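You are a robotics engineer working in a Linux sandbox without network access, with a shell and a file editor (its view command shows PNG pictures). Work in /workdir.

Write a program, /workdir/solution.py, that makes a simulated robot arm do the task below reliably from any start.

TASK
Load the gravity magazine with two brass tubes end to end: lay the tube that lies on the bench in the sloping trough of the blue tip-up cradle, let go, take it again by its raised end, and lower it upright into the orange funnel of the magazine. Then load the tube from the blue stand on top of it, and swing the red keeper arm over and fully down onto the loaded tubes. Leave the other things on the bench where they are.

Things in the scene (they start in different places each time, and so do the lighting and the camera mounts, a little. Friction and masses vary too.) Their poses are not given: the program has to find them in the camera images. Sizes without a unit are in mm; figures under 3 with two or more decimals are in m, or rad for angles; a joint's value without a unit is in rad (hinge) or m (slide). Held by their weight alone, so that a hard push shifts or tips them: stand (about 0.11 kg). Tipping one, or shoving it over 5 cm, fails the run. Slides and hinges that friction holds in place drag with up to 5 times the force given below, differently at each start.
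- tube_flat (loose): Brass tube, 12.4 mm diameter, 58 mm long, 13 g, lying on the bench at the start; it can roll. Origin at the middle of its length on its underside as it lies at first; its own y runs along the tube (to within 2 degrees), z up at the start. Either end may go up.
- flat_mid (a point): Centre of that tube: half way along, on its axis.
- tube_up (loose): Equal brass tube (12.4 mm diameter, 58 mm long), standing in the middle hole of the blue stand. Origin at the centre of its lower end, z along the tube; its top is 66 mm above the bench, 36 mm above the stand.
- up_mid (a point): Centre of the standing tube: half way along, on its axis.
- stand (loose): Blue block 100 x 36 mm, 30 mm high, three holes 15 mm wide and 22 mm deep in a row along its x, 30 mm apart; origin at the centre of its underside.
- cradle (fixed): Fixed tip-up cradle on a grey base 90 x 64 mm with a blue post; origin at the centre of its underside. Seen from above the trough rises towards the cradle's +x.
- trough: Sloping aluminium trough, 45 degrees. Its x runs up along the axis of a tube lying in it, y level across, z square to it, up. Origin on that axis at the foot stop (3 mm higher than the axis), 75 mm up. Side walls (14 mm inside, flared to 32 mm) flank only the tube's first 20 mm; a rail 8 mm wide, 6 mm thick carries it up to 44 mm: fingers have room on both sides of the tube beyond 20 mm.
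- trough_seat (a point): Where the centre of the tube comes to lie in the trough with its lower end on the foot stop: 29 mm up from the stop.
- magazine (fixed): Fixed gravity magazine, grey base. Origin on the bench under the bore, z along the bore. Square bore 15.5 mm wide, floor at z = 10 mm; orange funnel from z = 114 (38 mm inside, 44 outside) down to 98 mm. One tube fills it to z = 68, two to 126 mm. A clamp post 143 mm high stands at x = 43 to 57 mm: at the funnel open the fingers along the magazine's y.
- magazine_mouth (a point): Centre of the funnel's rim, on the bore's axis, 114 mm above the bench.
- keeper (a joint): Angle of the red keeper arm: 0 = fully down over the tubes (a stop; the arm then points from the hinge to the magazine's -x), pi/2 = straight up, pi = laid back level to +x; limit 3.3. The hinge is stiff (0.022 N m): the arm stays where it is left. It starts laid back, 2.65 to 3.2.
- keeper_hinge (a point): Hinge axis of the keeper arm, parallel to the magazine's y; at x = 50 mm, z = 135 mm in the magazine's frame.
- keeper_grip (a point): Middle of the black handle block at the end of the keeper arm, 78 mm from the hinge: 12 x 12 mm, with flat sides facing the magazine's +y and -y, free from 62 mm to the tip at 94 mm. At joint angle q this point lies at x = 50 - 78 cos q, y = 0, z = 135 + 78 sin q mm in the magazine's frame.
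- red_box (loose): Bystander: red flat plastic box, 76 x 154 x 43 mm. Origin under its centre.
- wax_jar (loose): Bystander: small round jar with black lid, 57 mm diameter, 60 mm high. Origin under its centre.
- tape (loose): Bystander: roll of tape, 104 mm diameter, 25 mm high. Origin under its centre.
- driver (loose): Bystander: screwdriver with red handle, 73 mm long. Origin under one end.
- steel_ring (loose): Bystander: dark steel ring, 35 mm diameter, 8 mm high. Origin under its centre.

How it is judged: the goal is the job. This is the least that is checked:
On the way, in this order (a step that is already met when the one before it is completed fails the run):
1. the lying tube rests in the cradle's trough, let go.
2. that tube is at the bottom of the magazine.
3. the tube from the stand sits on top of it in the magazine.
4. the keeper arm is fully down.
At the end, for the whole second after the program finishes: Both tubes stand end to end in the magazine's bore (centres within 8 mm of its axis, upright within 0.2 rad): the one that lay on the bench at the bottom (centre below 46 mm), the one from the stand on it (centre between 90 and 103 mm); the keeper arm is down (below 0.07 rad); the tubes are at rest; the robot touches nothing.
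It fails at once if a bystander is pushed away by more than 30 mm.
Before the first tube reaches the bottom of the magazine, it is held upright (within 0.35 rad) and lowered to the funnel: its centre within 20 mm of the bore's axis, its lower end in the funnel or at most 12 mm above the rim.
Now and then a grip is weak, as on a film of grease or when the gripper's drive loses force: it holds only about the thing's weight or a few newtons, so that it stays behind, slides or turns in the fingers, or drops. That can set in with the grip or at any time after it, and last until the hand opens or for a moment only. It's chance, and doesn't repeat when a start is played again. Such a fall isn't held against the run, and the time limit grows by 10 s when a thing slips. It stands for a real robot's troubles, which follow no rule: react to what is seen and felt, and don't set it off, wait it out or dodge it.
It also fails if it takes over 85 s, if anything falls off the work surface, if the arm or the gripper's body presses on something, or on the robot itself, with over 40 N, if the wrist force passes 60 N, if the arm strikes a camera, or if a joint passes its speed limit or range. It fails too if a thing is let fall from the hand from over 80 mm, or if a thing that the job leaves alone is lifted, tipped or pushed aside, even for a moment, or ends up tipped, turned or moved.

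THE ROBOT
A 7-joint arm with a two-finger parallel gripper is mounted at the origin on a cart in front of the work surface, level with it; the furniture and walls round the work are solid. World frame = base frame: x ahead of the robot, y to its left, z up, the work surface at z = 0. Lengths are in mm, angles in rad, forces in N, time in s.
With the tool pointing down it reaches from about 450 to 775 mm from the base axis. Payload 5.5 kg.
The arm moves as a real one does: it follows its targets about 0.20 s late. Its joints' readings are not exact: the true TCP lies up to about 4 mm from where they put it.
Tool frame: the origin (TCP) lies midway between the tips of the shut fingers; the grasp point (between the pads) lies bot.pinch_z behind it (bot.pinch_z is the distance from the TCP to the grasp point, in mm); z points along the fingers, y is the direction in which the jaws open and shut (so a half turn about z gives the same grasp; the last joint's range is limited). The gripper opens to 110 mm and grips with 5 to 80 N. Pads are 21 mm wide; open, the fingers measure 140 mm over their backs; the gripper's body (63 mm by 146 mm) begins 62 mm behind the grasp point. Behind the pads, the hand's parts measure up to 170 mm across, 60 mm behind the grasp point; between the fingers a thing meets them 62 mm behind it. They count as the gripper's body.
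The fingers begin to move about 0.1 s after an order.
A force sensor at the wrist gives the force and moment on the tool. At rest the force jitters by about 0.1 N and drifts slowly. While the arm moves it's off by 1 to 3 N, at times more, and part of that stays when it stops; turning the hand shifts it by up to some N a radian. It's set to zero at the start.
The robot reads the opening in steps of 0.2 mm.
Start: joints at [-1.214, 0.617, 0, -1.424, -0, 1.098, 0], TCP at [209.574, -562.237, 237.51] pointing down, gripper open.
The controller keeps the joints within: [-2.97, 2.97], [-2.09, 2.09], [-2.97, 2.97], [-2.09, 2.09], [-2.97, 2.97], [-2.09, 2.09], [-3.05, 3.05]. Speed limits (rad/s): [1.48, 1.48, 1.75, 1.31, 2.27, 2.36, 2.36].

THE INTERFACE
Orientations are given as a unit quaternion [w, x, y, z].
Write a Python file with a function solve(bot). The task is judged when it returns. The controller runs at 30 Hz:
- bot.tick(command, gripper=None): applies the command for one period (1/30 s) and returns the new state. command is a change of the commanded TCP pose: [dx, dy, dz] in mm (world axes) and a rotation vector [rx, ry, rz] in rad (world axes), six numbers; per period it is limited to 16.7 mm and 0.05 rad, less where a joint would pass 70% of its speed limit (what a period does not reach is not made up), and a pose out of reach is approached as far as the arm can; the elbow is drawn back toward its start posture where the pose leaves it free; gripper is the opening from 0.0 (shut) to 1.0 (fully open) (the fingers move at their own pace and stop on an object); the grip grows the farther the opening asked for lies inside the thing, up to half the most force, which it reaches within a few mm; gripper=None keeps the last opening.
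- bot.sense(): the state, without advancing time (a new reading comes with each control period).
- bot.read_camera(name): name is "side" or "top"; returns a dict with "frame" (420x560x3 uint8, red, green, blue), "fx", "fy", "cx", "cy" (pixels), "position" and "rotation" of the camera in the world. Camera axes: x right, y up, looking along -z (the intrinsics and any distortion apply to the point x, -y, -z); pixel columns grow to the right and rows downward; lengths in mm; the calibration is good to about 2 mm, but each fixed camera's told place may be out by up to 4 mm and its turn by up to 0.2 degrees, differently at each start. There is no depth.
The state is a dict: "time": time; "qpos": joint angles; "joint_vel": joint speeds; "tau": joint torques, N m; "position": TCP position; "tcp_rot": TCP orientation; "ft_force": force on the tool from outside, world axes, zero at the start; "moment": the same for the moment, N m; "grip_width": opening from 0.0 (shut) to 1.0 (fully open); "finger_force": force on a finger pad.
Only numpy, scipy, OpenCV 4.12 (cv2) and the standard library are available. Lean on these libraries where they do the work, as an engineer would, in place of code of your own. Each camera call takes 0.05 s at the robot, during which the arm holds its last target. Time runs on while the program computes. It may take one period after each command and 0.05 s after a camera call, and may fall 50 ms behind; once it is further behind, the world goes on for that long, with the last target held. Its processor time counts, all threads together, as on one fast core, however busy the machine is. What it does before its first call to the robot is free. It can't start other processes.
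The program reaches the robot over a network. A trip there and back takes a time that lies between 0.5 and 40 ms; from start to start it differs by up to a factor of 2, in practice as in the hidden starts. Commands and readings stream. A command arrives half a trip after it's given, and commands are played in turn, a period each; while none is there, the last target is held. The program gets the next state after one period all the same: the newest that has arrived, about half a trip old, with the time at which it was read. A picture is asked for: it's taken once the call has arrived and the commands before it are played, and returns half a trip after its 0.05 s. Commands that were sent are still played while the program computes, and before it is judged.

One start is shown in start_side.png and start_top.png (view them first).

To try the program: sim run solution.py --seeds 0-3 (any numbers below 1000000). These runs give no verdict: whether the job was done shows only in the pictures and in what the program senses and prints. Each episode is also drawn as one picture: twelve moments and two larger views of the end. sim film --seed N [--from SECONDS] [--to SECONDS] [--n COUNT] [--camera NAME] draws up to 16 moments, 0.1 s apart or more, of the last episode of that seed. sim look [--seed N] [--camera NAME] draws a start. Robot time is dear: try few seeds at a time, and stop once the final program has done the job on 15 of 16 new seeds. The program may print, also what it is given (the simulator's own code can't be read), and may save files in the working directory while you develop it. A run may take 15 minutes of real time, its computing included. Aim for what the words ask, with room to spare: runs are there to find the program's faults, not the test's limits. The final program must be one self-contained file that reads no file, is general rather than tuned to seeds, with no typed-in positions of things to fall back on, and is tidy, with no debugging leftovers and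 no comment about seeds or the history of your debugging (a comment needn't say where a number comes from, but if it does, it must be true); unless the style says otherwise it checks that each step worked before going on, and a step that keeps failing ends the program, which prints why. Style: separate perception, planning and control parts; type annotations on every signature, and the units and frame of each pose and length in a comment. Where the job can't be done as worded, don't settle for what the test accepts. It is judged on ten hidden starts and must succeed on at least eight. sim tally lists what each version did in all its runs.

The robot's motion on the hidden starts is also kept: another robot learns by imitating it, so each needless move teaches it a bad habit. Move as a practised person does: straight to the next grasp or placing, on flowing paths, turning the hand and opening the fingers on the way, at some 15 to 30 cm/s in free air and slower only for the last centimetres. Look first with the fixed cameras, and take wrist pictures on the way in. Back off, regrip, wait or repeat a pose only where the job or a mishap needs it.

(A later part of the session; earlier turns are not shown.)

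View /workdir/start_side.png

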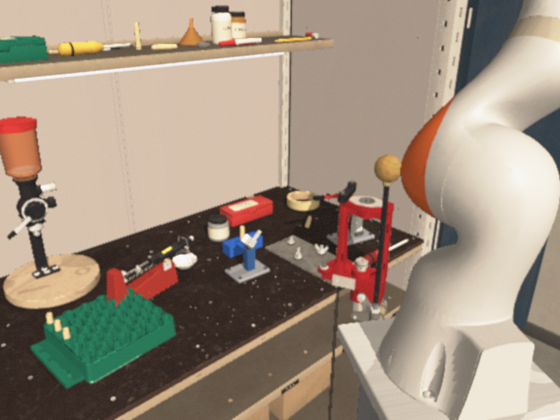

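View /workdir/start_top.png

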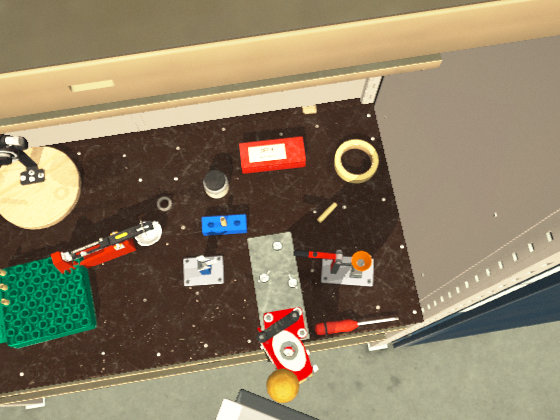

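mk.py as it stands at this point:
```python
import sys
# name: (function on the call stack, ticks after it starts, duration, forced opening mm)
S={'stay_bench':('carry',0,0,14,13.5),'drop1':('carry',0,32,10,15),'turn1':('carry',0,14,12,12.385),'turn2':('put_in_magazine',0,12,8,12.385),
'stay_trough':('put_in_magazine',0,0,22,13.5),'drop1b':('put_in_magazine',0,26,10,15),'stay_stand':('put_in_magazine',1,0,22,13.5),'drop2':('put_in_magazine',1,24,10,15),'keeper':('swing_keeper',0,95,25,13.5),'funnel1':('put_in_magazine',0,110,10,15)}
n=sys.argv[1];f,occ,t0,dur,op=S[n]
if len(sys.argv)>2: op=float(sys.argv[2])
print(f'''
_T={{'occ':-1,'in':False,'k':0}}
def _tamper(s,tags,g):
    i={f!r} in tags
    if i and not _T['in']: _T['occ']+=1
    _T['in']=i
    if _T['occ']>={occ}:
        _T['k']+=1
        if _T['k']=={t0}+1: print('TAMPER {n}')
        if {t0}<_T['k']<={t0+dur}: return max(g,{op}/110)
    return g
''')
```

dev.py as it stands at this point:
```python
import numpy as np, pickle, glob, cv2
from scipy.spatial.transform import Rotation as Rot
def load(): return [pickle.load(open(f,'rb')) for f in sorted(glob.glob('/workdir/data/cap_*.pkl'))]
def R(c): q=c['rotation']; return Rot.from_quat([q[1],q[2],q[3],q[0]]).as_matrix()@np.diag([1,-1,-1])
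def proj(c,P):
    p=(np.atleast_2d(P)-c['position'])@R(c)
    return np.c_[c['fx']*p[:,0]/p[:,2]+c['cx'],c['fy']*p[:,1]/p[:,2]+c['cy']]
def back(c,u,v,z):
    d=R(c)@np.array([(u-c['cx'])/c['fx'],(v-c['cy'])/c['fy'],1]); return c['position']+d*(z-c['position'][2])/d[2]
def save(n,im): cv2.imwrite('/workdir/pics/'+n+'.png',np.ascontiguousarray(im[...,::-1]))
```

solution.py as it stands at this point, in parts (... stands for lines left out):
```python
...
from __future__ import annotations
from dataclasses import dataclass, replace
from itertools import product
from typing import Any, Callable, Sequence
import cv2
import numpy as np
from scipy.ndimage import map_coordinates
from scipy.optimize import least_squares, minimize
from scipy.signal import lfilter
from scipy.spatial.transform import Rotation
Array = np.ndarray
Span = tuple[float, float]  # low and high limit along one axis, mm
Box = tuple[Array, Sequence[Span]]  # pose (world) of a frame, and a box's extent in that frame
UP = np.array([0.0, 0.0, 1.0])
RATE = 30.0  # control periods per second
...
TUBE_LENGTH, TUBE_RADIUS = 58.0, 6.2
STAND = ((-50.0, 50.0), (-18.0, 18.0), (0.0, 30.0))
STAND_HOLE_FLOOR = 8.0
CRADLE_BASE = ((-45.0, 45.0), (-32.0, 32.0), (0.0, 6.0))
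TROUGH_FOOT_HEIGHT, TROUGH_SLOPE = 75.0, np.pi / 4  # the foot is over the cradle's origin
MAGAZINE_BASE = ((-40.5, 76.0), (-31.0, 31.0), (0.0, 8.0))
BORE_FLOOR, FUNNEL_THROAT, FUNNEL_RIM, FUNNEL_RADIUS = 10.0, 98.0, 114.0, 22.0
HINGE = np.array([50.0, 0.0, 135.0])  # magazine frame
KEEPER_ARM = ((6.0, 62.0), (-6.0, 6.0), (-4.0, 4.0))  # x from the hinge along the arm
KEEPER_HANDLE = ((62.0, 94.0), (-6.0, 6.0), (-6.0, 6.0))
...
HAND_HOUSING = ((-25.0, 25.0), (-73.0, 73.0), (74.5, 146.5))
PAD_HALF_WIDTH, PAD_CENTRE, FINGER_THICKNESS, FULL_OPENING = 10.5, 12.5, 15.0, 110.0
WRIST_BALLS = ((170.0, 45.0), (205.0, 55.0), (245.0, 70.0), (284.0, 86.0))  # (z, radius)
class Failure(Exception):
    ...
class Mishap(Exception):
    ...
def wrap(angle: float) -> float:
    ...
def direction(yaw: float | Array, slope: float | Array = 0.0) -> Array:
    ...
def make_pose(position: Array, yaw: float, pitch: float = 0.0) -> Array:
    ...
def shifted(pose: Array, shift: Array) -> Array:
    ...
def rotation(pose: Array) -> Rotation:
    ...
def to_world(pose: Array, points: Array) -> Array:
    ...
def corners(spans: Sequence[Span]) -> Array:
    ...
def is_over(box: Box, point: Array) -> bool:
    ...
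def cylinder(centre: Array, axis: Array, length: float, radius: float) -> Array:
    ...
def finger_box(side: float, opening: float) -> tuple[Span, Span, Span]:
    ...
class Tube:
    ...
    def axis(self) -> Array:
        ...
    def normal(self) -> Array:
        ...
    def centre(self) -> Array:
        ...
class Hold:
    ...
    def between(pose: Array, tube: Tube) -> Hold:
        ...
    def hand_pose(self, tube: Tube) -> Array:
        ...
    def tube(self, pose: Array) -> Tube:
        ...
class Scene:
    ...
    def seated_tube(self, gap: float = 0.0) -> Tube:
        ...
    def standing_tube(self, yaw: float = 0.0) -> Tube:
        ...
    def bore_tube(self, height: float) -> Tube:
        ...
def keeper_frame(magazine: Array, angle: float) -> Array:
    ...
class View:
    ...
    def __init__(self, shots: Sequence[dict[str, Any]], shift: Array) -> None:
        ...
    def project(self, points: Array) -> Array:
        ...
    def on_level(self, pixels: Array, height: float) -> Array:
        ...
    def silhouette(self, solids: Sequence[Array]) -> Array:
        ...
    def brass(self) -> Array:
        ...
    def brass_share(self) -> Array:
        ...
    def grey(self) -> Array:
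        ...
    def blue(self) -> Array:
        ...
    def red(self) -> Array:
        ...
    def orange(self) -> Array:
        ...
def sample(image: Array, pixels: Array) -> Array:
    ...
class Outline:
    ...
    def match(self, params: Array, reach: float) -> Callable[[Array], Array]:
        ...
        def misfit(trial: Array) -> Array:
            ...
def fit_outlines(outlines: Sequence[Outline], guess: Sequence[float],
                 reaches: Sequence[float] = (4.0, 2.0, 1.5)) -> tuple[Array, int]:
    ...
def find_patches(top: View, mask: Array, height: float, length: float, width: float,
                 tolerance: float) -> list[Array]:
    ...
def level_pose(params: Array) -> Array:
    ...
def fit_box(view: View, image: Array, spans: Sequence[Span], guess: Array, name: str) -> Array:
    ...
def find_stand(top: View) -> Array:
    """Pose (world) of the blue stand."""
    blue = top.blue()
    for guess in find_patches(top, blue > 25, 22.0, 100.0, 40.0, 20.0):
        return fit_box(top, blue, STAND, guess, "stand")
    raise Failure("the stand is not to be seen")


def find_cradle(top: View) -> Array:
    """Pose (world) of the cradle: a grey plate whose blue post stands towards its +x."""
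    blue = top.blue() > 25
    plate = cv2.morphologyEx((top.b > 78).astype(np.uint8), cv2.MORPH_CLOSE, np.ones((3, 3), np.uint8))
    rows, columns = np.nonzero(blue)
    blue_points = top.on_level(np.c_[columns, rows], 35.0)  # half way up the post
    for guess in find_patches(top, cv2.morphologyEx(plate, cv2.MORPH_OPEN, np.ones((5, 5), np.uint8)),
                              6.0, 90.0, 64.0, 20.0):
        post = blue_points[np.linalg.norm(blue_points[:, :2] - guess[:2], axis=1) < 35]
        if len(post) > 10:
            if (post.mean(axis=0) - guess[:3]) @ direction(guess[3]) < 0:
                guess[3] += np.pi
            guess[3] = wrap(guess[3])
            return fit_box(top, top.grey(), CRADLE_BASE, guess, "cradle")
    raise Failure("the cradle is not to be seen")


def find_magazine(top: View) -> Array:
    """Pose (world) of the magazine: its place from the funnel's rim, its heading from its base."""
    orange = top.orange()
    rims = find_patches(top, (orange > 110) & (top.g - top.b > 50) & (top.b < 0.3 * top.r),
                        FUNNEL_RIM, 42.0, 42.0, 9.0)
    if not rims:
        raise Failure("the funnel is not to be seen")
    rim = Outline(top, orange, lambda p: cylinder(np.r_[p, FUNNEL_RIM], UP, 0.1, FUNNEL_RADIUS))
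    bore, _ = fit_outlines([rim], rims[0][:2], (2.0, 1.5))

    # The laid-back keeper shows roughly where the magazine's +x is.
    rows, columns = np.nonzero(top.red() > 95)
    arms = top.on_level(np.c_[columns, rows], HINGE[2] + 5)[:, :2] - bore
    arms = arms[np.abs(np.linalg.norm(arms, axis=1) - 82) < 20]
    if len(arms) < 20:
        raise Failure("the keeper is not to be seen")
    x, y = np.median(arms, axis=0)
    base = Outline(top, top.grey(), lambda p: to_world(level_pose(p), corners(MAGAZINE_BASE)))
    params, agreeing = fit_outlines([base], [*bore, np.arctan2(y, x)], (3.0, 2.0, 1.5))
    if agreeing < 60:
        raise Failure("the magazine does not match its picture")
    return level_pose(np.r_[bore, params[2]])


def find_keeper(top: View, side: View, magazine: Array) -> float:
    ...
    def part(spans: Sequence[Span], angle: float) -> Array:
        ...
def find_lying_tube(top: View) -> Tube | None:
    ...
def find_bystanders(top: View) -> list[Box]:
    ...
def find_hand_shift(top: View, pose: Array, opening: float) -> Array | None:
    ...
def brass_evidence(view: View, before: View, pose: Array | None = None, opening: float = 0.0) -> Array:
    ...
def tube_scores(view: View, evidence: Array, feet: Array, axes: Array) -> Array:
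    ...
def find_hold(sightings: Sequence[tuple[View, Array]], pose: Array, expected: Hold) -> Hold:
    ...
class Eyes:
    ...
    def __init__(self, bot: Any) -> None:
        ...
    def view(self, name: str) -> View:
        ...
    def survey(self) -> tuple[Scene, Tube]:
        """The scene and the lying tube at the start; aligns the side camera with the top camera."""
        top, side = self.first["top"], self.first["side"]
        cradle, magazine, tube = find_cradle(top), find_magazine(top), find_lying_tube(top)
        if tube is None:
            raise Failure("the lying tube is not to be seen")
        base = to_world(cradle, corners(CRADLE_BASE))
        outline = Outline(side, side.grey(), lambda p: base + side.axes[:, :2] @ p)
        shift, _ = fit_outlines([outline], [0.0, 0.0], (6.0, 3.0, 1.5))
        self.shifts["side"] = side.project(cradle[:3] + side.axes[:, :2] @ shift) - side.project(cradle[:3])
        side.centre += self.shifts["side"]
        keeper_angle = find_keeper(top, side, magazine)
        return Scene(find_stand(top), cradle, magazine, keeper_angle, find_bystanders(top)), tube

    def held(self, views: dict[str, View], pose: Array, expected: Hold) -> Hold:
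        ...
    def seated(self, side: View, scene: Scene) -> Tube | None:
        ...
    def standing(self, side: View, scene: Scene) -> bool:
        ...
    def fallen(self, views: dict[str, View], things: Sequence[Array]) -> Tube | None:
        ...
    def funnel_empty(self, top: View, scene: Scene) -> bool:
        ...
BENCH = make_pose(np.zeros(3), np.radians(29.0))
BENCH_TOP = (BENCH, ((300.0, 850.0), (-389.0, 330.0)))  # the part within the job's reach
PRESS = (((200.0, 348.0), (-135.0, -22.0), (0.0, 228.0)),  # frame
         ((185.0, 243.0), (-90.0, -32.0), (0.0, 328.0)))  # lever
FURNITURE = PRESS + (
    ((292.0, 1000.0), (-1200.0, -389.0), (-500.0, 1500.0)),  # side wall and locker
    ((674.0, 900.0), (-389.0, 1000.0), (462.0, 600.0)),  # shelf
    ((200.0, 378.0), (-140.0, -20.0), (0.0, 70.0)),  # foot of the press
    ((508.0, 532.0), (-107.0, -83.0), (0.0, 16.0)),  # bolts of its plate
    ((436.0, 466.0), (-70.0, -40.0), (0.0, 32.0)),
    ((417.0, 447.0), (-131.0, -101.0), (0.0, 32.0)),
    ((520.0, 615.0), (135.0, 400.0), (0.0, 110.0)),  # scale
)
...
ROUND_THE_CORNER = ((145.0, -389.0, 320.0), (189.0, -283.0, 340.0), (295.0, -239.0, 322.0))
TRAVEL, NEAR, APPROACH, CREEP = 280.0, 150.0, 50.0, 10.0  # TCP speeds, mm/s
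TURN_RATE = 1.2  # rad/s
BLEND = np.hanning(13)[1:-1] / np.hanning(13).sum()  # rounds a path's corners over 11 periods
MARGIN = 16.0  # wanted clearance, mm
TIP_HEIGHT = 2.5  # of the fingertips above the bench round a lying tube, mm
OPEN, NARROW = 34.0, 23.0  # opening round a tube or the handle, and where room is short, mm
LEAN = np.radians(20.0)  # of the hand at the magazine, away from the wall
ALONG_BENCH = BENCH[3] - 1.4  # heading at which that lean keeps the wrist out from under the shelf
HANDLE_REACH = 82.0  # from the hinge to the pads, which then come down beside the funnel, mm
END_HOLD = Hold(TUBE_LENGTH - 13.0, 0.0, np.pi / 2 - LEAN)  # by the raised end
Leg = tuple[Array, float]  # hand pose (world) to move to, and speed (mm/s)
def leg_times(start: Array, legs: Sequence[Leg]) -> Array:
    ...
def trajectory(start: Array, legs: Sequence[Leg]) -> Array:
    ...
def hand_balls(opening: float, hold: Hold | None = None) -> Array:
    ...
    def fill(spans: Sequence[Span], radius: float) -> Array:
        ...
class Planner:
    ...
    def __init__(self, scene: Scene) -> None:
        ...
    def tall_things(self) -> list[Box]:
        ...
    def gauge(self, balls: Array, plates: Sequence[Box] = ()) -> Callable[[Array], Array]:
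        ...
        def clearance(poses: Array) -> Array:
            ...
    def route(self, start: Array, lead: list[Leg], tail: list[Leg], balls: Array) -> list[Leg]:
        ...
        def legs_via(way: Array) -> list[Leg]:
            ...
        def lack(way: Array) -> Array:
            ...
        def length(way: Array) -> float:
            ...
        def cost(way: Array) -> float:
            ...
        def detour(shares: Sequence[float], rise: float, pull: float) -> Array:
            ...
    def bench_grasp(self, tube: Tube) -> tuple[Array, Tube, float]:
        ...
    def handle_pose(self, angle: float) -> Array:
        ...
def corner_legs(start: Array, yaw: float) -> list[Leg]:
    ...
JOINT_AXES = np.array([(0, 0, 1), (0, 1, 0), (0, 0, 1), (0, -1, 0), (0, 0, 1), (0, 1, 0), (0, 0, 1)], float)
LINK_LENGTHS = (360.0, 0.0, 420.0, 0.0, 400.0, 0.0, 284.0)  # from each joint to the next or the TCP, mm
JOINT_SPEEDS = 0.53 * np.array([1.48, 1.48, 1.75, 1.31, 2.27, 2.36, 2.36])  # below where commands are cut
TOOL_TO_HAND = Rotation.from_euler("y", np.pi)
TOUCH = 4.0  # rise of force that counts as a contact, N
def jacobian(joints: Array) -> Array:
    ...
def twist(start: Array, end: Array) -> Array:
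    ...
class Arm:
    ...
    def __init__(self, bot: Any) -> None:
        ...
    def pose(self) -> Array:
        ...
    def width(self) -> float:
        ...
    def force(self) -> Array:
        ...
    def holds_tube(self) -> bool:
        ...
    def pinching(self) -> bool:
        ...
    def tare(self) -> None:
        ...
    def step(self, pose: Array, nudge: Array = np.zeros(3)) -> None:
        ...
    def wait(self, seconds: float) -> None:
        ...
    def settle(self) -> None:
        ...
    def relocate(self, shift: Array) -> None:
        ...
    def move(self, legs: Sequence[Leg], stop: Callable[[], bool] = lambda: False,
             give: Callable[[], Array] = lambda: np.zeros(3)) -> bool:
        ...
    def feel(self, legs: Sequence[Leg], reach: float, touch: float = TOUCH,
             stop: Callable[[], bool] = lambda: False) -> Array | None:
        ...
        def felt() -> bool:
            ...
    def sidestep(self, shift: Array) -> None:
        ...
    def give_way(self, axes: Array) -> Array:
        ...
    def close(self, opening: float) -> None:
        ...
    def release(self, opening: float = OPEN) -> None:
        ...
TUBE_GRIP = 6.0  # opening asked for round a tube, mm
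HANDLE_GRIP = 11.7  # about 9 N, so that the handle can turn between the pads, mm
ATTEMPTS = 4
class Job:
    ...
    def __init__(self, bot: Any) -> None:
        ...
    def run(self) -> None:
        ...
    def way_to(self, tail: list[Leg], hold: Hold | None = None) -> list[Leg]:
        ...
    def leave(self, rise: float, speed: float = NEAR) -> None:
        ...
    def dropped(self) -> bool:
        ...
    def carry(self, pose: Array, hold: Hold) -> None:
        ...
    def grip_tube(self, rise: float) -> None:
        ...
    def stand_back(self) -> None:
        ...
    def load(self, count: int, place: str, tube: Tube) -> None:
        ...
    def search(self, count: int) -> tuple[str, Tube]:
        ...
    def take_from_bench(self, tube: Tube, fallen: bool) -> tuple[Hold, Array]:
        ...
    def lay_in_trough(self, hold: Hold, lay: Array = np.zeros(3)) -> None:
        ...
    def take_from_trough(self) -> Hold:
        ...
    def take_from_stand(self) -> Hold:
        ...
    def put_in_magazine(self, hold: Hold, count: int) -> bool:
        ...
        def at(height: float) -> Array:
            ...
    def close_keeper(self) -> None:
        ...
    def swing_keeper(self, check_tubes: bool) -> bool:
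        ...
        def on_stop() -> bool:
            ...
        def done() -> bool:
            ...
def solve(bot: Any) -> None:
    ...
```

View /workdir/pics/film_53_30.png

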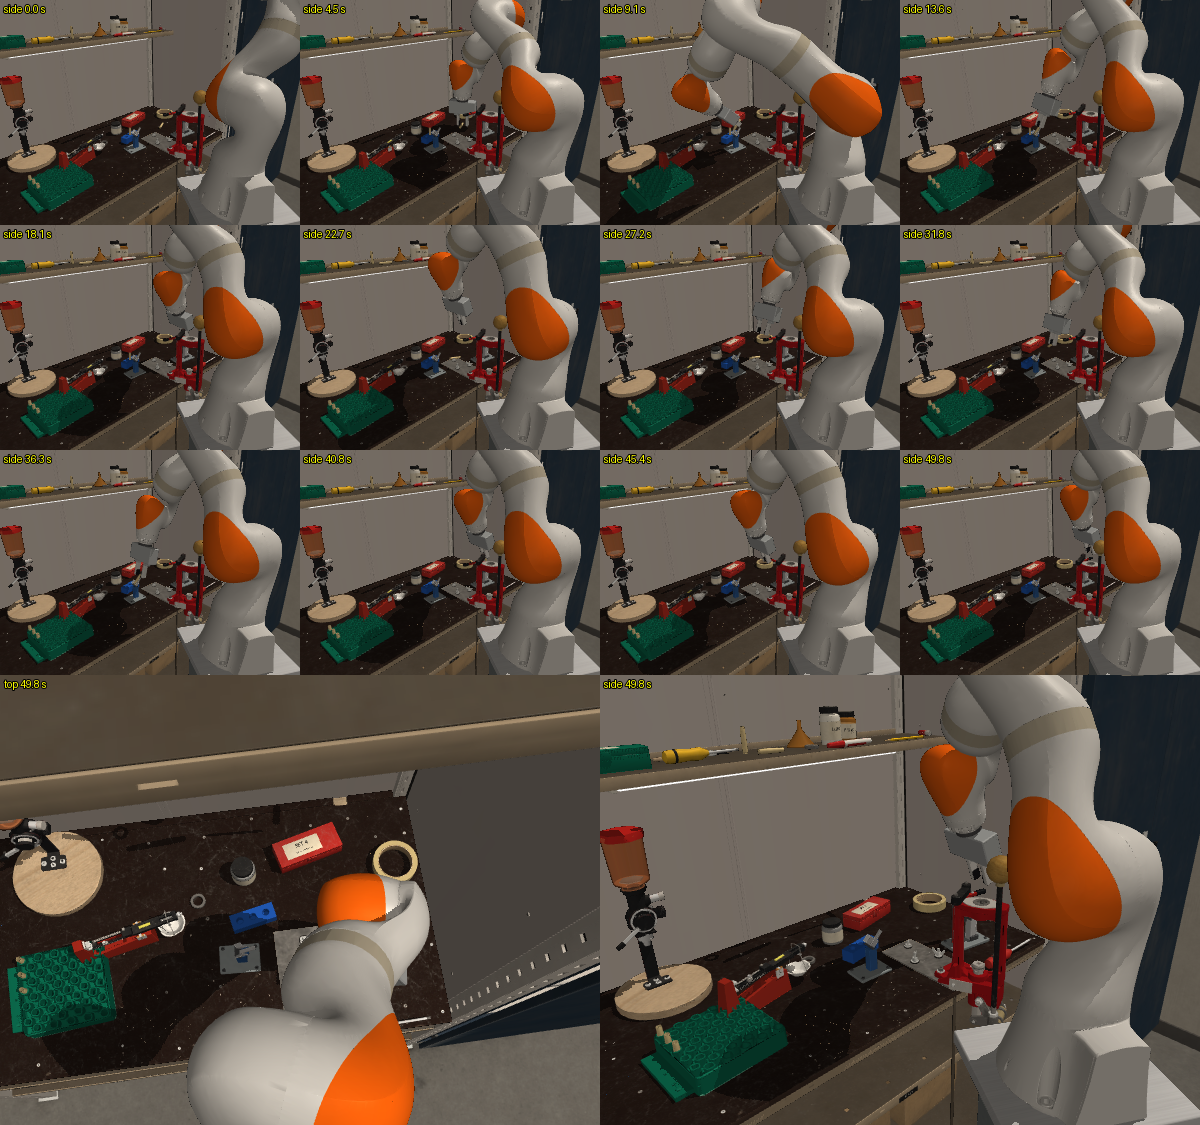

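```bash
cd /workdir && cat > back_tail.py <<'E'

_run=Job.run
def _run2(self):
    _run(self); self.stand_back()
    t,s=self.eyes.view('top'),self.eyes.view('side')
    print('keeper seen',find_keeper(t,s,self.scene.magazine))
Job.run=_run2
E
tt2(){ python3 mk.py $1 $3 > tmp_$1.py; cat solution.py rec_tail.py tmp_$1.py back_tail.py > dev_$1.py; sim run dev_$1.py --seeds $2 | sed 's/Hold(along=//g;s/above=//g;s/angle=//g' | sed -E 's/([0-9]\.[0-9]{2})[0-9]+/\1/g'; }
tt2 stay_trough 31; tt2 turn2 32 12.3
```

```text
seed 31: ran (40.95 s, 0.07 s of it while the program computed)
  peaks (forces smoothed over 0.04 s; joint_speed as a share of its limit): {'wrist_N': 19.77, 'joint_speed': 0.65}
  printed:
    [9.5] DBG hand shift [2.22 0.64] 121
    [9.5] DBG hold (39.82), (-3.51), (0.20)) (39.82), (-4.0), (0.20)) 0.76 0.77
    [11.4] DBG lay None 0.12
    [13.7] DBG seated [0.96 0.93 0.87 0.81 0.75 0.68 0.61 0.55]
    [13.7] DBG hand shift [ 0.31 -0.47] 58
    [14.5] TAMPER stay_trough
    [15.5] tube 1: the tube slipped out of the hand
    [15.8] DBG seated [0.96 0.93 0.88 0.82 0.75 0.68 0.62 0.56]
    [17.3] DBG seated [0.95 0.92 0.87 0.81 0.74 0.67 0.61 0.55]
    [17.3] DBG hand shift [-0.12  0.01] 60
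    [20.3] DBG hold (45.01), (-0.02), (1.22)) (45.01), (0.0), (1.22)) 0.48 0.48
    [23.1] DBG insert None 77.58
    [28.5] DBG hold (44.99), (-0.12), (1.22)) (44.99), (0.0), (1.22)) 0.48 0.49
    [31.3] DBG insert None 77.60
    [32.9] DBG funnel [199 192] [ 3 32]
    [36.3] DBG keeper [-3.13  4.77 16.  ] -2.61 0
    [39.5] keeper seen 0.1
    [39.5] both tubes are loaded and the keeper is down
    /workdir/data/run_190.16.pkl
seed 31 drawn, picture: /workdir/pics/film_54_31.png
1 run
seed 32: ran (1.47 s)
  peaks (forces smoothed over 0.04 s; joint_speed as a share of its limit): {'wrist_N': 0.03, 'joint_speed': 0.0}
  printed:
    [0.0] stopped: the cradle is not to be seen
    /workdir/data/run_213.80.pkl
1 run
```

```bash
cd /workdir && cat > v1.py <<'E'
from dev import *
import solution as S
log,pics,sc,sh=pickle.load(open('data/run_190.16.pkl','rb'))
T=[]
for n,c,p,t in pics[-2:]:
    v=S.View([c],sh[n]);P=sc['magazine'][:3]+[0,0,125];u,w=v.project(P).astype(int);h=45;k=6
    im=cv2.resize(c['frame'][w-h:w+h,u-h:u+h],None,fx=k,fy=k,interpolation=cv2.INTER_CUBIC)
    for a,col in((0,(0,255,0)),(0.15,(0,255,255))):
        q=(v.project(S.to_world(S.keeper_frame(sc['magazine'],a),S.corners(S.KEEPER_HANDLE)))-[u-h,w-h]+.5)*k
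        cv2.polylines(im,[cv2.convexHull(q.astype(np.int32))],True,col,1)
    T.append(im)
log,pics,sc,sh=pickle.load(open('data/run_213.80.pkl','rb'))
c=pics[0][1];v=S.View([c],np.zeros(2))
a=c['frame'][150:330,160:340];m=((v.b>78)*255).astype(np.uint8)[150:330,160:340]
save('c',np.vstack([np.hstack(T),np.hstack([cv2.resize(a,None,fx=3,fy=3),cv2.resize(np.dstack([m]*3),None,fx=3,fy=3,interpolation=0)])]))
E
python3 v1.py; cat off.py
```

View /workdir/pics/c.png

```text
from dev import load,save
from solution import *
import time
np.set_printoptions(precision=2,suppress=True,linewidth=200)
class B:
    def __init__(s,d):s.d=d
    def read_camera(s,n):return s.d[n][0]
T=[];S=[]
for i,d in enumerate(load()):
    t=time.process_time();e=Eyes(B(d))
    try: sc,tb=e.survey()
    except Failure as f: print(i,f);continue
    print(i,f'{time.process_time()-t:.2f}',sc.stand[[0,1,3]],sc.cradle[[0,1,3]],sc.magazine[[0,1,3]],round(sc.keeper_angle,2),tb.centre[:2],round(tb.yaw,2),len(sc.bystanders),e.shifts['side'])
    S.append((sc,tb))
    row=[]
    for n in('top','side'):
        v=e.first[n];u0,v0=(v.project(to_world(sc.magazine,np.array([75,0,120.])))-[40,22]).astype(int);k=4
        im=cv2.resize(d[n][0]['frame'][v0:v0+44,u0:u0+80],None,fx=k,fy=k,interpolation=cv2.INTER_CUBIC)
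        for s in [to_world(keeper_frame(sc.magazine,sc.keeper_angle),corners(KEEPER_HANDLE)),to_world(keeper_frame(sc.magazine,sc.keeper_angle),corners(KEEPER_ARM))]:
            cv2.polylines(im,[cv2.convexHull((((v.project(s)-[u0,v0]+.5)*k-.5)).round().astype('i4'))],True,(0,255,255))
        row.append(im)
    T.append(np.hstack(row))
while len(T)%3:T.append(T[0]*0)
save('c',np.vstack([np.hstack(T[i:i+3]) for i in range(0,len(T),3)]))
import pickle;pickle.dump(S,open('data/scenes.pkl','wb'))
```

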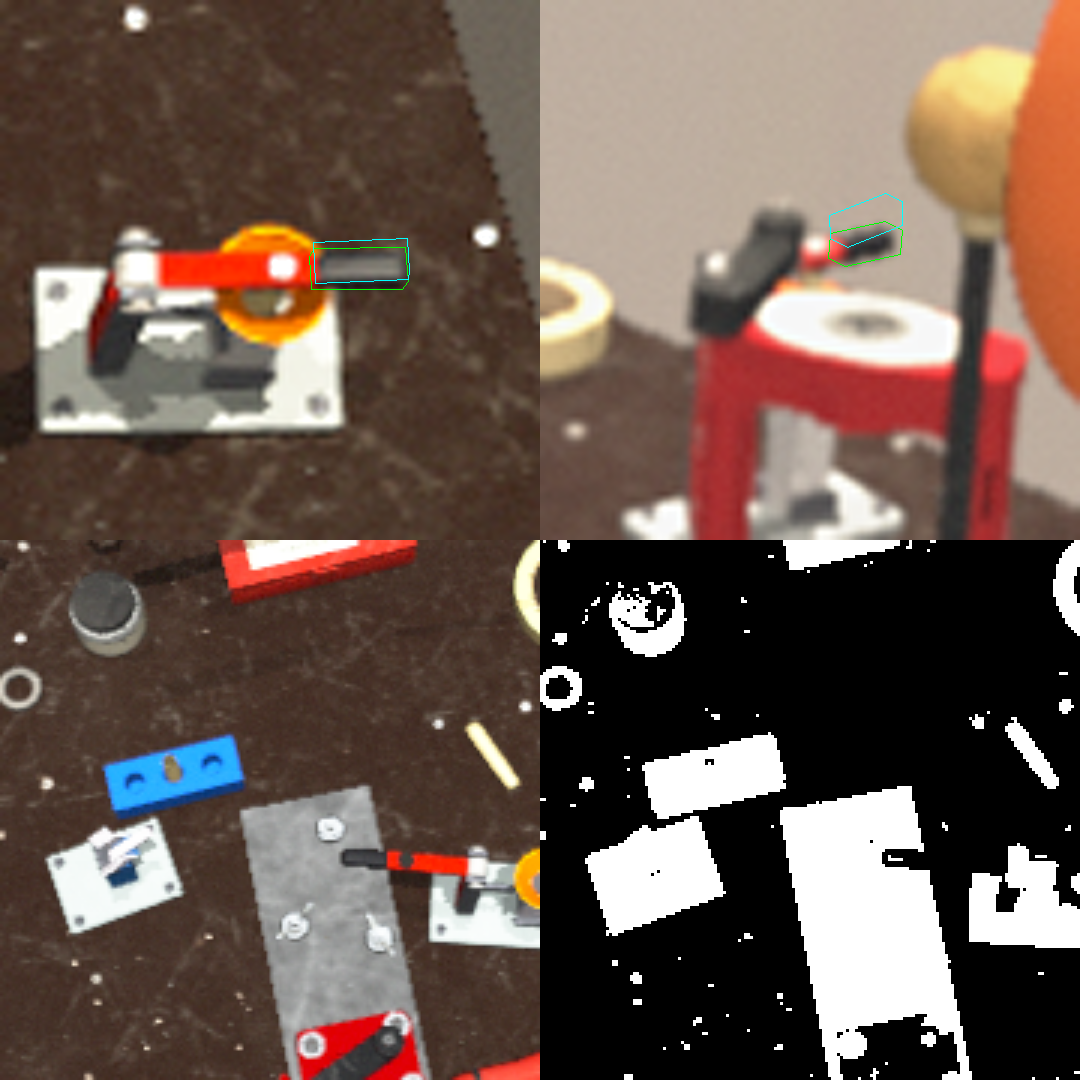

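```bash
cd /workdir && cat cap.py dev.py; ls data | head -50
```

```text
import numpy as np, pickle, os, glob, time
def solve(bot):
    s=bot.sense()
    d={'state':s,'pinch':bot.pinch_z}
    for n in ('side','top'):
        d[n]=[bot.read_camera(n) for _ in range(2)]
    pickle.dump(d,open(f'/workdir/data/cap_{time.time_ns()}.pkl','wb'))
import numpy as np, pickle, glob, cv2
from scipy.spatial.transform import Rotation as Rot
def load(): return [pickle.load(open(f,'rb')) for f in sorted(glob.glob('/workdir/data/cap_*.pkl'))]
def R(c): q=c['rotation']; return Rot.from_quat([q[1],q[2],q[3],q[0]]).as_matrix()@np.diag([1,-1,-1])
def proj(c,P):
    p=(np.atleast_2d(P)-c['position'])@R(c)
    return np.c_[c['fx']*p[:,0]/p[:,2]+c['cx'],c['fy']*p[:,1]/p[:,2]+c['cy']]
def back(c,u,v,z):
    d=R(c)@np.array([(u-c['cx'])/c['fx'],(v-c['cy'])/c['fy'],1]); return c['position']+d*(z-c['position'][2])/d[2]
def save(n,im): cv2.imwrite('/workdir/pics/'+n+'.png',np.ascontiguousarray(im[...,::-1]))
cap_1799221470748818358.pkl
cap_1799221471633275556.pkl
cap_1799221471651159623.pkl
cap_1799221471755589868.pkl
cap_1799221477332174608.pkl
cap_1799221478130244347.pkl
cap_1799221478142074725.pkl
cap_1799221478627243308.pkl
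cap_1799221969320478387.pkl
cap_1799221969367667857.pkl
cap_1799221969473045544.pkl
cap_1799221969726504242.pkl
cap_1799221973792719031.pkl
cap_1799221973926910471.pkl
cap_1799221974128999362.pkl
cap_1799221974987375351.pkl
cap_1799221978308044539.pkl
cap_1799221978539599234.pkl
cap_1799221979117087475.pkl
cap_1799221979770438988.pkl
cap_1799221982607019775.pkl
cap_1799221983023749556.pkl
cap_1799221984691553871.pkl
cap_1799221984719019922.pkl
cap_1799221988011254058.pkl
cap_1799221988552022404.pkl
cap_1799221989010599617.pkl
cap_1799221989479808386.pkl
ex1.pkl
run_187.64.pkl
run_190.16.pkl
run_192.73.pkl
run_195.31.pkl
run_196.40.pkl
run_198.41.pkl
run_202.04.pkl
run_203.58.pkl
run_205.06.pkl
run_205.34.pkl
run_208.86.pkl
run_213.80.pkl
run_218.58.pkl
run_219.04.pkl
run_220.83.pkl
run_222.61.pkl
run_222.65.pkl
run_223.71.pkl
run_226.37.pkl
scenes.pkl
```

```bash
cd /workdir && cp data/scenes.pkl data/scenes_old.pkl; sim run cap.py --seeds 32-63 | tail -2; cat ed.py - > e1.py <<'E'
between('def find_cradle(','def find_magazine','''def find_cradle(top: View, stand: Array) -> Array:
    """Pose (world) of the cradle: a grey plate whose blue post stands towards its +x."""
    beside_stand = cv2.dilate(top.silhouette([to_world(stand, corners(STAND))]), np.ones((5, 5), np.uint8)) == 0
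    rows, columns = np.nonzero((top.blue() > 25) & beside_stand)
    post = top.on_level(np.c_[columns, rows], 35.0) * [1, 1, 0]  # seen half way up
    post = post[np.array([is_over(BENCH_TOP, point) for point in post], bool)]
    if len(post) < 10:
        raise Failure("the cradle is not to be seen")
    post = np.median(post, axis=0)

    # Search round the post for the place where the plate's rim is brightest against its surroundings.
    poses = np.array([make_pose(post + [x, y, 0.0], yaw) for x, y, yaw in product(
        np.arange(-27.0, 28.0, 3.0), np.arange(-27.0, 28.0, 3.0), np.radians(np.arange(0, 180, 5)))])
    square = np.array([(x, y, 0.0) for x, y in product(np.linspace(-1, 1, 7), repeat=2) if max(abs(x), abs(y)) == 1])
    inside, outside = (sample(top.grey(), top.project(
        poses[:, None, :3] + (square * (np.array(CRADLE_BASE)[:, 1] + gap) + CRADLE_BASE[2][1] * UP)
        @ rotation(poses).inv().as_matrix())) for gap in (-4.0, 4.0))
    guess = poses[np.argmax(np.sum(inside - outside, axis=1))]
    if (post - guess[:3]) @ direction(guess[3]) < 0:
        guess[3] -= np.pi
    return fit_box(top, top.grey(), CRADLE_BASE, guess, "cradle")


''')
rep('''        cradle, magazine, tube = find_cradle(top), find_magazine(top), find_lying_tube(top)
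''','''        stand = find_stand(top)
        cradle, magazine, tube = find_cradle(top, stand), find_magazine(top), find_lying_tube(top)
''')
rep('Scene(find_stand(top), cradle','Scene(stand, cradle')
done()
E
python3 e1.py; python3 off.py; python3 - <<'E'
import pickle,numpy as np,sys
sys.path.insert(0,'/workdir')
a=pickle.load(open('/workdir/data/scenes_old.pkl','rb'));b=pickle.load(open('/workdir/data/scenes.pkl','rb'))
print(np.abs([x[0].cradle-y[0].cradle for x,y in zip(a,b)]).max(0))
E
```

```text
  peaks (forces smoothed over 0.04 s; joint_speed as a share of its limit): {'wrist_N': 0.03, 'joint_speed': 0.0}
32 run
0 0.36 [483.43 312.7    2.01] [384.14 312.04   2.12] [505.48  27.83   2.08] 2.89 [579.56  86.35] 0.99 5 [ 3.01 -1.57]
1 the cradle does not match its picture
2 the cradle does not match its picture
3 the cradle does not match its picture
4 the cradle does not match its picture
5 the cradle does not match its picture
6 the cradle does not match its picture
7 the cradle does not match its picture
8 the cradle does not match its picture
9 the cradle does not match its picture
10 the cradle does not match its picture
11 the cradle does not match its picture
12 0.39 [499.98 312.99   2.17] [390.31 309.33   2.08] [521.37   1.59   2.05] 3.01 [584.96 100.64] 1.1 5 [ 1.51 -0.86]
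13 the cradle does not match its picture
14 the cradle does not match its picture
15 the cradle does not match its picture
16 the cradle does not match its picture
17 the cradle does not match its picture
18 the cradle does not match its picture
19 the cradle does not match its picture
20 0.37 [484.92 288.76   2.13] [250.89 480.1   -2.53] [489.03  -4.66   1.98] 2.85 [600.95  74.59] 2.67 4 [ 2.18 -3.72]
21 the cradle does not match its picture
22 the cradle does not match its picture
23 0.36 [502.39 302.6    2.07] [257.46 486.76  -2.53] [500.98 -12.59   1.95] 2.91 [596.86  63.82] 2.68 4 [0. 0.]
24 0.37 [505.6  312.48   2.32] [390.08 315.62   2.21] [496.12   4.87   1.91] 3.0 [573.71  84.37] 0.76 1 [ 3.08 -2.45]
25 the cradle does not match its picture
26 the cradle does not match its picture
27 the cradle does not match its picture
28 0.39 [500.39 302.63   2.14] [415.14 321.79  -0.89] [493.24  13.13   1.83] 3.05 [597.31  75.41] 0.91 5 [ 2.18 -0.43]
29 the cradle does not match its picture
30 the cradle does not match its picture
31 the cradle does not match its picture
32 the cradle does not match its picture
33 the cradle does not match its picture
34 the cradle does not match its picture
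35 the cradle does not match its picture
36 the cradle does not match its picture
37 the cradle does not match its picture
38 the cradle does not match its picture
39 the cradle does not match its picture
40 the cradle does not match its picture
41 the cradle does not match its picture
42 the cradle does not match its picture
43 the cradle does not match its picture
44 the cradle does not match its picture
45 the cradle does not match its picture
46 the cradle does not match its picture
47 the cradle does not match its picture
48 the cradle does not match its picture
49 the cradle does not match its picture
50 the cradle does not match its picture
51 the cradle does not match its picture
52 the cradle does not match its picture
53 the cradle does not match its picture
54 the cradle does not match its picture
55 the cradle does not match its picture
56 the cradle does not match its picture
57 the cradle does not match its picture
58 0.41 [488.33 309.61   1.94] [254.52 486.16  -2.54] [508.65  13.57   1.81] 2.97 [602.71  83.83] 1.97 5 [7.5  1.55]
59 the cradle does not match its picture
[163.85756277 198.10288327   0.           3.2461508    0.
   0.        ]
```

```bash
cd /workdir && cat ed.py - > e1.py <<'E'
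between('''    rows, columns = np.nonzero((top.blue() > 25) & beside''','''    # Search round the post''','''    blue = (top.blue() > 25) & (top.b > 1.2 * top.g) & beside_stand
    _, _, sizes, middles = cv2.connectedComponentsWithStats(blue.astype(np.uint8))
    points = top.on_level(middles[1:], 35.0) * [1, 1, 0]  # the post shows half way up
    posts = [(area, point) for area, point in zip(sizes[1:, cv2.CC_STAT_AREA], points) if is_over(BENCH_TOP, point)]
    if not posts:
        raise Failure("the cradle is not to be seen")
    post = max(posts, key=lambda item: item[0])[1]

''')
rep('''    if (post - guess[:3]) @ direction(guess[3]) < 0:''','''    print("DBG post", sorted(p[0] for p in posts)[-3:], rotation(guess).inv().apply(post - guess[:3]).round(1), end=' ')
    if (post - guess[:3]) @ direction(guess[3]) < 0:''')
done()
E
python3 e1.py; python3 off.py | sed 's/np.int32//g'; python3 - <<'E'
import pickle,numpy as np,sys
sys.path.insert(0,'/workdir')
a=pickle.load(open('/workdir/data/scenes_old.pkl','rb'));b=pickle.load(open('/workdir/data/scenes.pkl','rb'))
print(np.abs([x[0].cradle-y[0].cradle for x,y in zip(a,b)]).max(0))
E
```

```text
DBG post [(1), (4), (45)] [-8.9  8.6  0. ] 0 0.25 [483.43 312.7    2.01] [384.14 312.04  -1.03] [505.48  27.83   2.08] 2.89 [579.56  86.35] 0.99 5 [ 3.01 -1.57]
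DBG post [(7), (39)] [-8.3 10.5  0. ] 1 0.24 [508.84 303.06   2.06] [405.82 280.36  -1.17] [500.81  -5.89   1.74] 2.99 [627.31  98.13] 0.78 5 [-1.61 -0.19]
DBG post [(5), (47)] [-8.9  8.6  0. ] 2 0.24 [517.23 309.4    2.26] [414.75 298.03  -1.03] [516.94  -8.03   1.71] 3.07 [622.06  89.3 ] 1.4 5 [-0.28  2.56]
DBG post [(6), (7), (46)] [-8.1  9.3  0. ] 3 0.24 [488.65 294.05   2.06] [387.   288.66  -0.94] [489.43 -11.85   1.94] 2.7 [590.04  92.61] 1.07 5 [-0.79 -1.36]
DBG post [(1), (5), (43)] [-7.3 10.   0. ] 4 0.23 [497.85 312.12   2.05] [380.78 306.66  -0.87] [522.86   3.73   1.73] 3.02 [619.23 111.07] 1.88 5 [ 0.19 -0.38]
DBG post [(1), (6), (44)] [-8.1  9.3  0. ] 5 0.22 [510.09 313.99   1.96] [405.13 289.    -0.95] [525.66  16.31   1.73] 2.77 [600.25  82.04] 2.56 5 [-0.79 -1.59]
DBG post [(1), (5), (38)] [-7.3 10.   0. ] 6 0.23 [495.5  313.5    2.31] [365.87 311.77  -0.88] [498.25  16.43   1.9 ] 2.79 [608.04  96.8 ] 0.88 5 [-0.18 -1.4 ]
DBG post [(3), (6), (40)] [-7.3 10.   0. ] 7 0.23 [501.07 295.46   1.97] [410.68 271.4   -0.9 ] [515.    21.36   1.79] 2.82 [628.1  104.71] 2.88 5 [-0.72 -0.57]
DBG post [(1), (5), (43)] [-9.6  7.8  0. ] 8 0.24 [514.89 311.5    2.13] [372.83 303.05  -1.09] [528.5   -8.9    1.76] 2.94 [583.38 102.44] 2.66 5 [-1.16  0.13]
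DBG post [(2), (52)] [-8.1  9.3  0. ] 9 0.24 [481.55 284.55   2.14] [367.66 314.07  -0.96] [500.96  19.89   1.84] 2.71 [578.63  60.4 ] 1.52 5 [-2.14 -3.56]
DBG post [(5), (47)] [-9.2  9.7  0. ] 10 0.25 [513.97 306.89   1.95] [401.35 298.49  -1.22] [494.27  23.55   1.83] 2.75 [590.22 103.96] 1.91 5 [-1.18  2.67]
DBG post [(5), (37)] [-9.2  9.7  0. ] 11 0.24 [499.42 291.85   1.93] [384.27 289.55  -1.24] [499.09  23.81   2.01] 3.14 [588.01  91.57] 1.98 5 [ 2.1  -1.67]
DBG post [(1), (4), (52)] [-8.9  8.6  0. ] 12 0.24 [499.98 312.99   2.17] [390.31 309.33  -1.07] [521.37   1.59   2.05] 3.01 [584.96 100.64] 1.1 5 [ 1.51 -0.86]
DBG post [(1), (4), (40)] [-7.3 10.   0. ] 13 0.23 [512.27 287.78   1.89] [378.08 303.    -0.86] [496.5   24.85   1.77] 2.85 [599.22 112.22] 0.79 5 [-0.45 -0.12]
DBG post [(1), (5), (50)] [-7.3 10.   0. ] 14 0.22 [498.95 293.92   2.17] [395.47 312.79  -0.86] [508.77 -13.64   2.  ] 3.07 [578.18  83.35] 2.81 5 [0.87 0.43]
DBG post [(1), (6), (43)] [-9.6  7.8  0. ] 15 0.22 [513.62 311.75   2.12] [371.62 305.44  -1.08] [515.55  19.36   1.72] 2.98 [594.41  75.51] 2.76 5 [1.03 0.31]
DBG post [(3), (34)] [-8.1  9.3  0. ] 16 0.23 [482.5  294.41   1.88] [381.59 291.    -0.93] [519.58 -10.93   1.85] 2.77 [600.44  94.38] 0.77 5 [ 1.61 -1.49]
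DBG post [(1), (5), (45)] [-8.9  8.6  0. ] 17 0.23 [489.89 298.31   2.3 ] [394.59 303.2   -1.06] [503.65  16.52   1.73] 3.18 [613.04 101.11] 1.96 5 [ 0.44 -0.39]
DBG post [(4), (49)] [-10.8   6.    0. ] 18 0.24 [507.77 287.99   1.92] [364.77 306.43  -1.28] [509.32  -3.21   1.84] 3.01 [607.45  65.51] 1.03 5 [-0.65 -2.01]
DBG post [(1), (6), (44)] [-8.3 10.5  0. ] 19 0.24 [513.86 318.16   2.05] [402.67 310.33  -1.15] [505.42  27.32   1.73] 2.82 [598.81  89.7 ] 2.69 5 [ 1.01 -1.05]
DBG post [(1), (6), (44)] [-8.3 10.5  0. ] 20 0.24 [484.92 288.76   2.13] [412.82 278.82  -1.15] [489.03  -4.66   1.98] 2.71 [600.95  74.59] 2.67 4 [-1.37 -1.46]
DBG post [(1), (5), (41)] [-6.4 10.6  0. ] 21 0.24 [509.62 296.27   2.34] [418.26 294.52  -0.82] [524.11  11.29   1.74] 2.99 [591.03  74.03] 1.19 5 [3.14 2.37]
DBG post [(2), (42)] [-8.1  9.3  0. ] 22 0.23 [501.57 295.5    1.87] [409.9  277.41  -0.94] [517.36   6.5    1.74] 2.98 [604.2   95.31] 2.23 5 [-0.63  0.73]
DBG post [(1), (6), (37)] [-10.    8.9   0. ] 23 0.23 [502.39 302.6    2.07] [414.93 307.57  -1.28] [500.98 -12.59   1.95] 2.91 [596.86  63.82] 2.68 4 [-0.05  0.03]
DBG post [(3), (47)] [-8.1  9.3  0. ] 24 0.23 [505.6  312.48   2.32] [390.08 315.62  -0.93] [496.12   4.87   1.91] 3.0 [573.71  84.37] 0.76 1 [ 3.08 -2.45]
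DBG post [(2), (38)] [-9.2  9.7  0. ] 25 0.24 [487.62 307.03   2.02] [371.21 313.56  -1.24] [488.99 -20.07   1.85] 2.66 [601.69 102.65] 1.38 5 [-1.7  -1.52]
DBG post [(1), (4), (49)] [-8.9  8.6  0. ] 26 0.23 [487.36 303.58   2.32] [389.57 301.95  -1.02] [503.65  -6.63   1.99] 3.11 [599.65 109.38] 2.66 5 [ 0.95 -0.61]
DBG post [(5), (5), (38)] [-10.    8.9   0. ] 27 0.24 [506.23 311.91   2.06] [398.38 276.65  -1.27] [517.02  -6.32   2.03] 3.23 [605.18 113.78] 2.09 5 [0.16 0.91]
DBG post [(5), (7), (47)] [-7.3 10.   0. ] 28 0.24 [500.39 302.63   2.14] [415.14 321.79  -0.89] [493.24  13.13   1.83] 3.05 [597.31  75.41] 0.91 5 [ 2.18 -0.43]
DBG post [(1), (6), (31)] [-7.3 10.   0. ] 29 0.24 [511.16 311.16   2.33] [363.87 292.35  -0.9 ] [499.31   1.32   2.08] 2.71 [575.6  92.9] 0.57 5 [0.12 0.69]
DBG post [(7), (57)] [-10.3   6.9   0. ] 30 0.24 [501.6  293.45   1.9 ] [383.77 304.99  -1.2 ] [505.76   6.19   1.8 ] 2.99 [616.49  60.54] 1.42 5 [1.04 1.25]
DBG post [(2), (35)] [-8.3 10.5  0. ] 31 0.23 [502.02 285.83   1.94] [402.73 289.63  -1.13] [500.28  -9.25   1.77] 2.7 [622.89  80.5 ] 2.05 5 [-1.53 -0.53]
DBG post [(5), (42)] [-9.2  9.7  0. ] 32 0.24 [484.99 293.17   2.17] [386.53 292.5   -1.18] [489.37  -3.68   1.87] 3.03 [581.6   84.72] 2.28 5 [-0.91 -2.14]
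DBG post [(1), (6), (43)] [-8.3 10.5  0. ] 33 0.24 [509.1  308.9    2.16] [413.31 315.87  -1.17] [504.73 -11.72   1.95] 3.15 [602.26  82.99] 0.7 4 [ 0.5  -1.65]
DBG post [(1), (6), (48)] [-8.9  8.6  0. ] 34 0.22 [502.77 291.93   2.21] [370.18 310.64  -1.08] [509.45  -6.06   1.95] 3.19 [598.9   84.76] 2.47 5 [ 2.63 -1.43]
DBG post [(1), (4), (42)] [-8.5  8.5  0. ] 35 0.23 [506.45 306.58   1.95] [406.04 275.38  -0.83] [509.14   2.74   1.82] 2.99 [604.9  111.78] 0.61 5 [-0.9  -0.53]
DBG post [(1), (5), (53)] [-8.1  9.3  0. ] 36 0.23 [501.87 283.06   2.16] [406.59 286.48  -1.  ] [512.48   6.79   1.73] 3.06 [580.14  97.62] 0.76 5 [-1.94 -3.28]
DBG post [(1), (4), (44)] [-8.3 10.5  0. ] 37 0.22 [500.97 308.2    2.01] [379.92 294.31  -1.13] [525.26  15.67   2.03] 3.13 [619.1   64.04] 0.71 5 [ 1.54 -2.22]
DBG post [(1), (4), (50)] [-9.2  9.7  0. ] 38 0.23 [499.76 294.73   2.16] [415.6  302.79  -1.24] [521.06  -2.06   1.98] 2.7 [605.04  61.41] 1.95 5 [-0.87 -1.29]
DBG post [(1), (4), (34)] [-9.6  7.8  0. ] 39 0.23 [497.85 317.26   1.99] [375.3  306.52  -1.09] [514.96 -15.49   2.04] 3.01 [590.97 115.16] 1.7 4 [ 3.55 -1.27]
DBG post [(3), (3), (46)] [-8.1  9.3  0. ] 40 0.23 [507.18 313.81   2.31] [412.01 277.39  -0.96] [494.49  -7.92   2.09] 2.76 [619.58 109.74] 0.82 5 [ 1.14 -1.26]
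DBG post [(3), (48)] [-8.3 10.5  0. ] 41 0.23 [509.97 301.12   2.2 ] [409.04 303.44  -1.1 ] [515.52   1.23   2.02] 2.89 [620.66 104.39] 0.43 5 [-3.58  0.97]
DBG post [(1), (3), (43)] [-8.9  8.6  0. ] 42 0.23 [509.22 308.41   2.24] [371.48 294.76  -1.05] [527.79 -18.81   1.95] 3.19 [580.5   62.24] 1.16 5 [-3.09 -0.22]
DBG post [(2), (7), (50)] [-8.9  8.6  0. ] 43 0.24 [493.67 312.38   2.12] [384.33 283.28  -1.05] [522.03  17.14   1.75] 3.15 [594.8  102.72] 0.81 5 [2.24 1.07]
DBG post [(1), (41)] [-7.3 10.   0. ] 44 0.23 [492.94 285.83   2.08] [410.1  294.12  -0.91] [503.75   4.67   1.98] 3.03 [610.7   95.95] 1.1 5 [-1.92 -2.34]
DBG post [(1), (7), (47)] [-8.9  8.6  0. ] 45 0.23 [490.41 311.4    2.03] [367.87 304.82  -1.05] [502.54   6.32   1.94] 3.07 [577.37  66.25] 0.41 5 [ 1.01 -1.03]
DBG post [(1), (5), (38)] [-8.3 10.5  0. ] 46 0.23 [487.56 312.32   2.01] [392.14 270.67  -1.1 ] [514.96  15.31   2.09] 2.78 [598.5 106.7] 1.85 0 [-1.9  -0.35]
DBG post [(1), (4), (40)] [-9.6  7.8  0. ] 47 0.23 [498.52 314.71   1.92] [374.31 308.58  -1.09] [525.57  -4.33   1.79] 3.09 [584.37  84.13] 1.82 5 [ 0.52 -0.4 ]
DBG post [(1), (4), (53)] [-6.4 10.6  0. ] 48 0.23 [507.27 291.77   2.14] [398.02 304.64  -0.8 ] [485.52  10.79   2.08] 2.75 [620.36  96.97] 2.4 5 [ 0.75 -1.9 ]
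DBG post [(7), (44)] [-8.3 10.5  0. ] 49 0.23 [513.18 308.29   1.9 ] [413.95 284.59  -1.18] [513.21   2.73   1.71] 2.92 [599.66  79.27] 0.5 5 [-1.53 -2.17]
DBG post [(6), (47)] [-7.3 10.   0. ] 50 0.23 [517.57 297.11   1.91] [392.26 297.73  -0.84] [499.97   1.02   1.93] 2.69 [621.77 109.57] 2.03 5 [-1.09  1.34]
DBG post [(5), (50)] [-10.    8.9   0. ] 51 0.24 [496.05 295.81   1.86] [399.16 302.44  -1.27] [518.05  19.66   1.79] 2.94 [600.43  87.32] 1.27 5 [-0.75 -1.7 ]
DBG post [(5), (6), (44)] [-8.3 10.5  0. ] 52 0.24 [498.19 290.72   2.31] [375.98 289.67  -1.15] [518.2    1.09   1.84] 2.85 [581.56  73.77] 1.59 5 [ 1.4  -2.08]
DBG post [(3), (4), (46)] [-8.1  9.3  0. ] 53 0.24 [494.94 282.86   2.28] [379.06 294.18  -1.01] [519.43 -22.94   1.99] 2.92 [595.22  67.13] 2.17 5 [0.18 0.04]
DBG post [(1), (6), (36)] [-8.9  8.6  0. ] 54 0.22 [513.2  299.16   2.32] [372.6  281.56  -1.03] [499.78  18.47   1.79] 3.11 [622.92 106.78] 0.85 4 [-1.93 -0.52]
DBG post [(7), (8), (35)] [-9.2  9.7  0. ] 55 0.23 [510.43 294.01   1.89] [370.12 266.47  -1.25] [508.77  13.37   1.85] 2.78 [584.65  62.07] 1.22 5 [-1.49 -1.93]
DBG post [(2), (10), (51)] [-9.2  9.7  0. ] 56 0.23 [508.12 303.69   2.12] [417.18 314.33  -1.21] [502.59  14.26   1.98] 2.9 [579.73 104.46] 0.37 1 [2.57 1.02]
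DBG post [(4), (49)] [-8.3 10.5  0. ] 57 0.22 [498.06 304.46   2.13] [396.24 312.58  -1.11] [502.97 -19.37   2.08] 3.17 [604.75  70.32] 0.6 5 [0.1  2.07]
DBG post [(1), (5), (49)] [-7.3 10.   0. ] 58 0.22 [488.33 309.61   1.94] [407.95 292.81  -0.89] [508.65  13.57   1.81] 3.05 [602.71  83.83] 1.97 5 [-0.35 -0.1 ]
DBG post [(2), (5), (38)] [-9.6  7.8  0. ] 59 0.23 [510.   295.12   1.93] [369.31 281.54  -1.09] [506.24  20.15   1.91] 2.76 [596.49  58.58] 1.3 5 [-1.62  0.35]
[1.43785074e-03 7.61257575e-04 0.00000000e+00 8.40027839e-05
 0.00000000e+00 0.00000000e+00]
```

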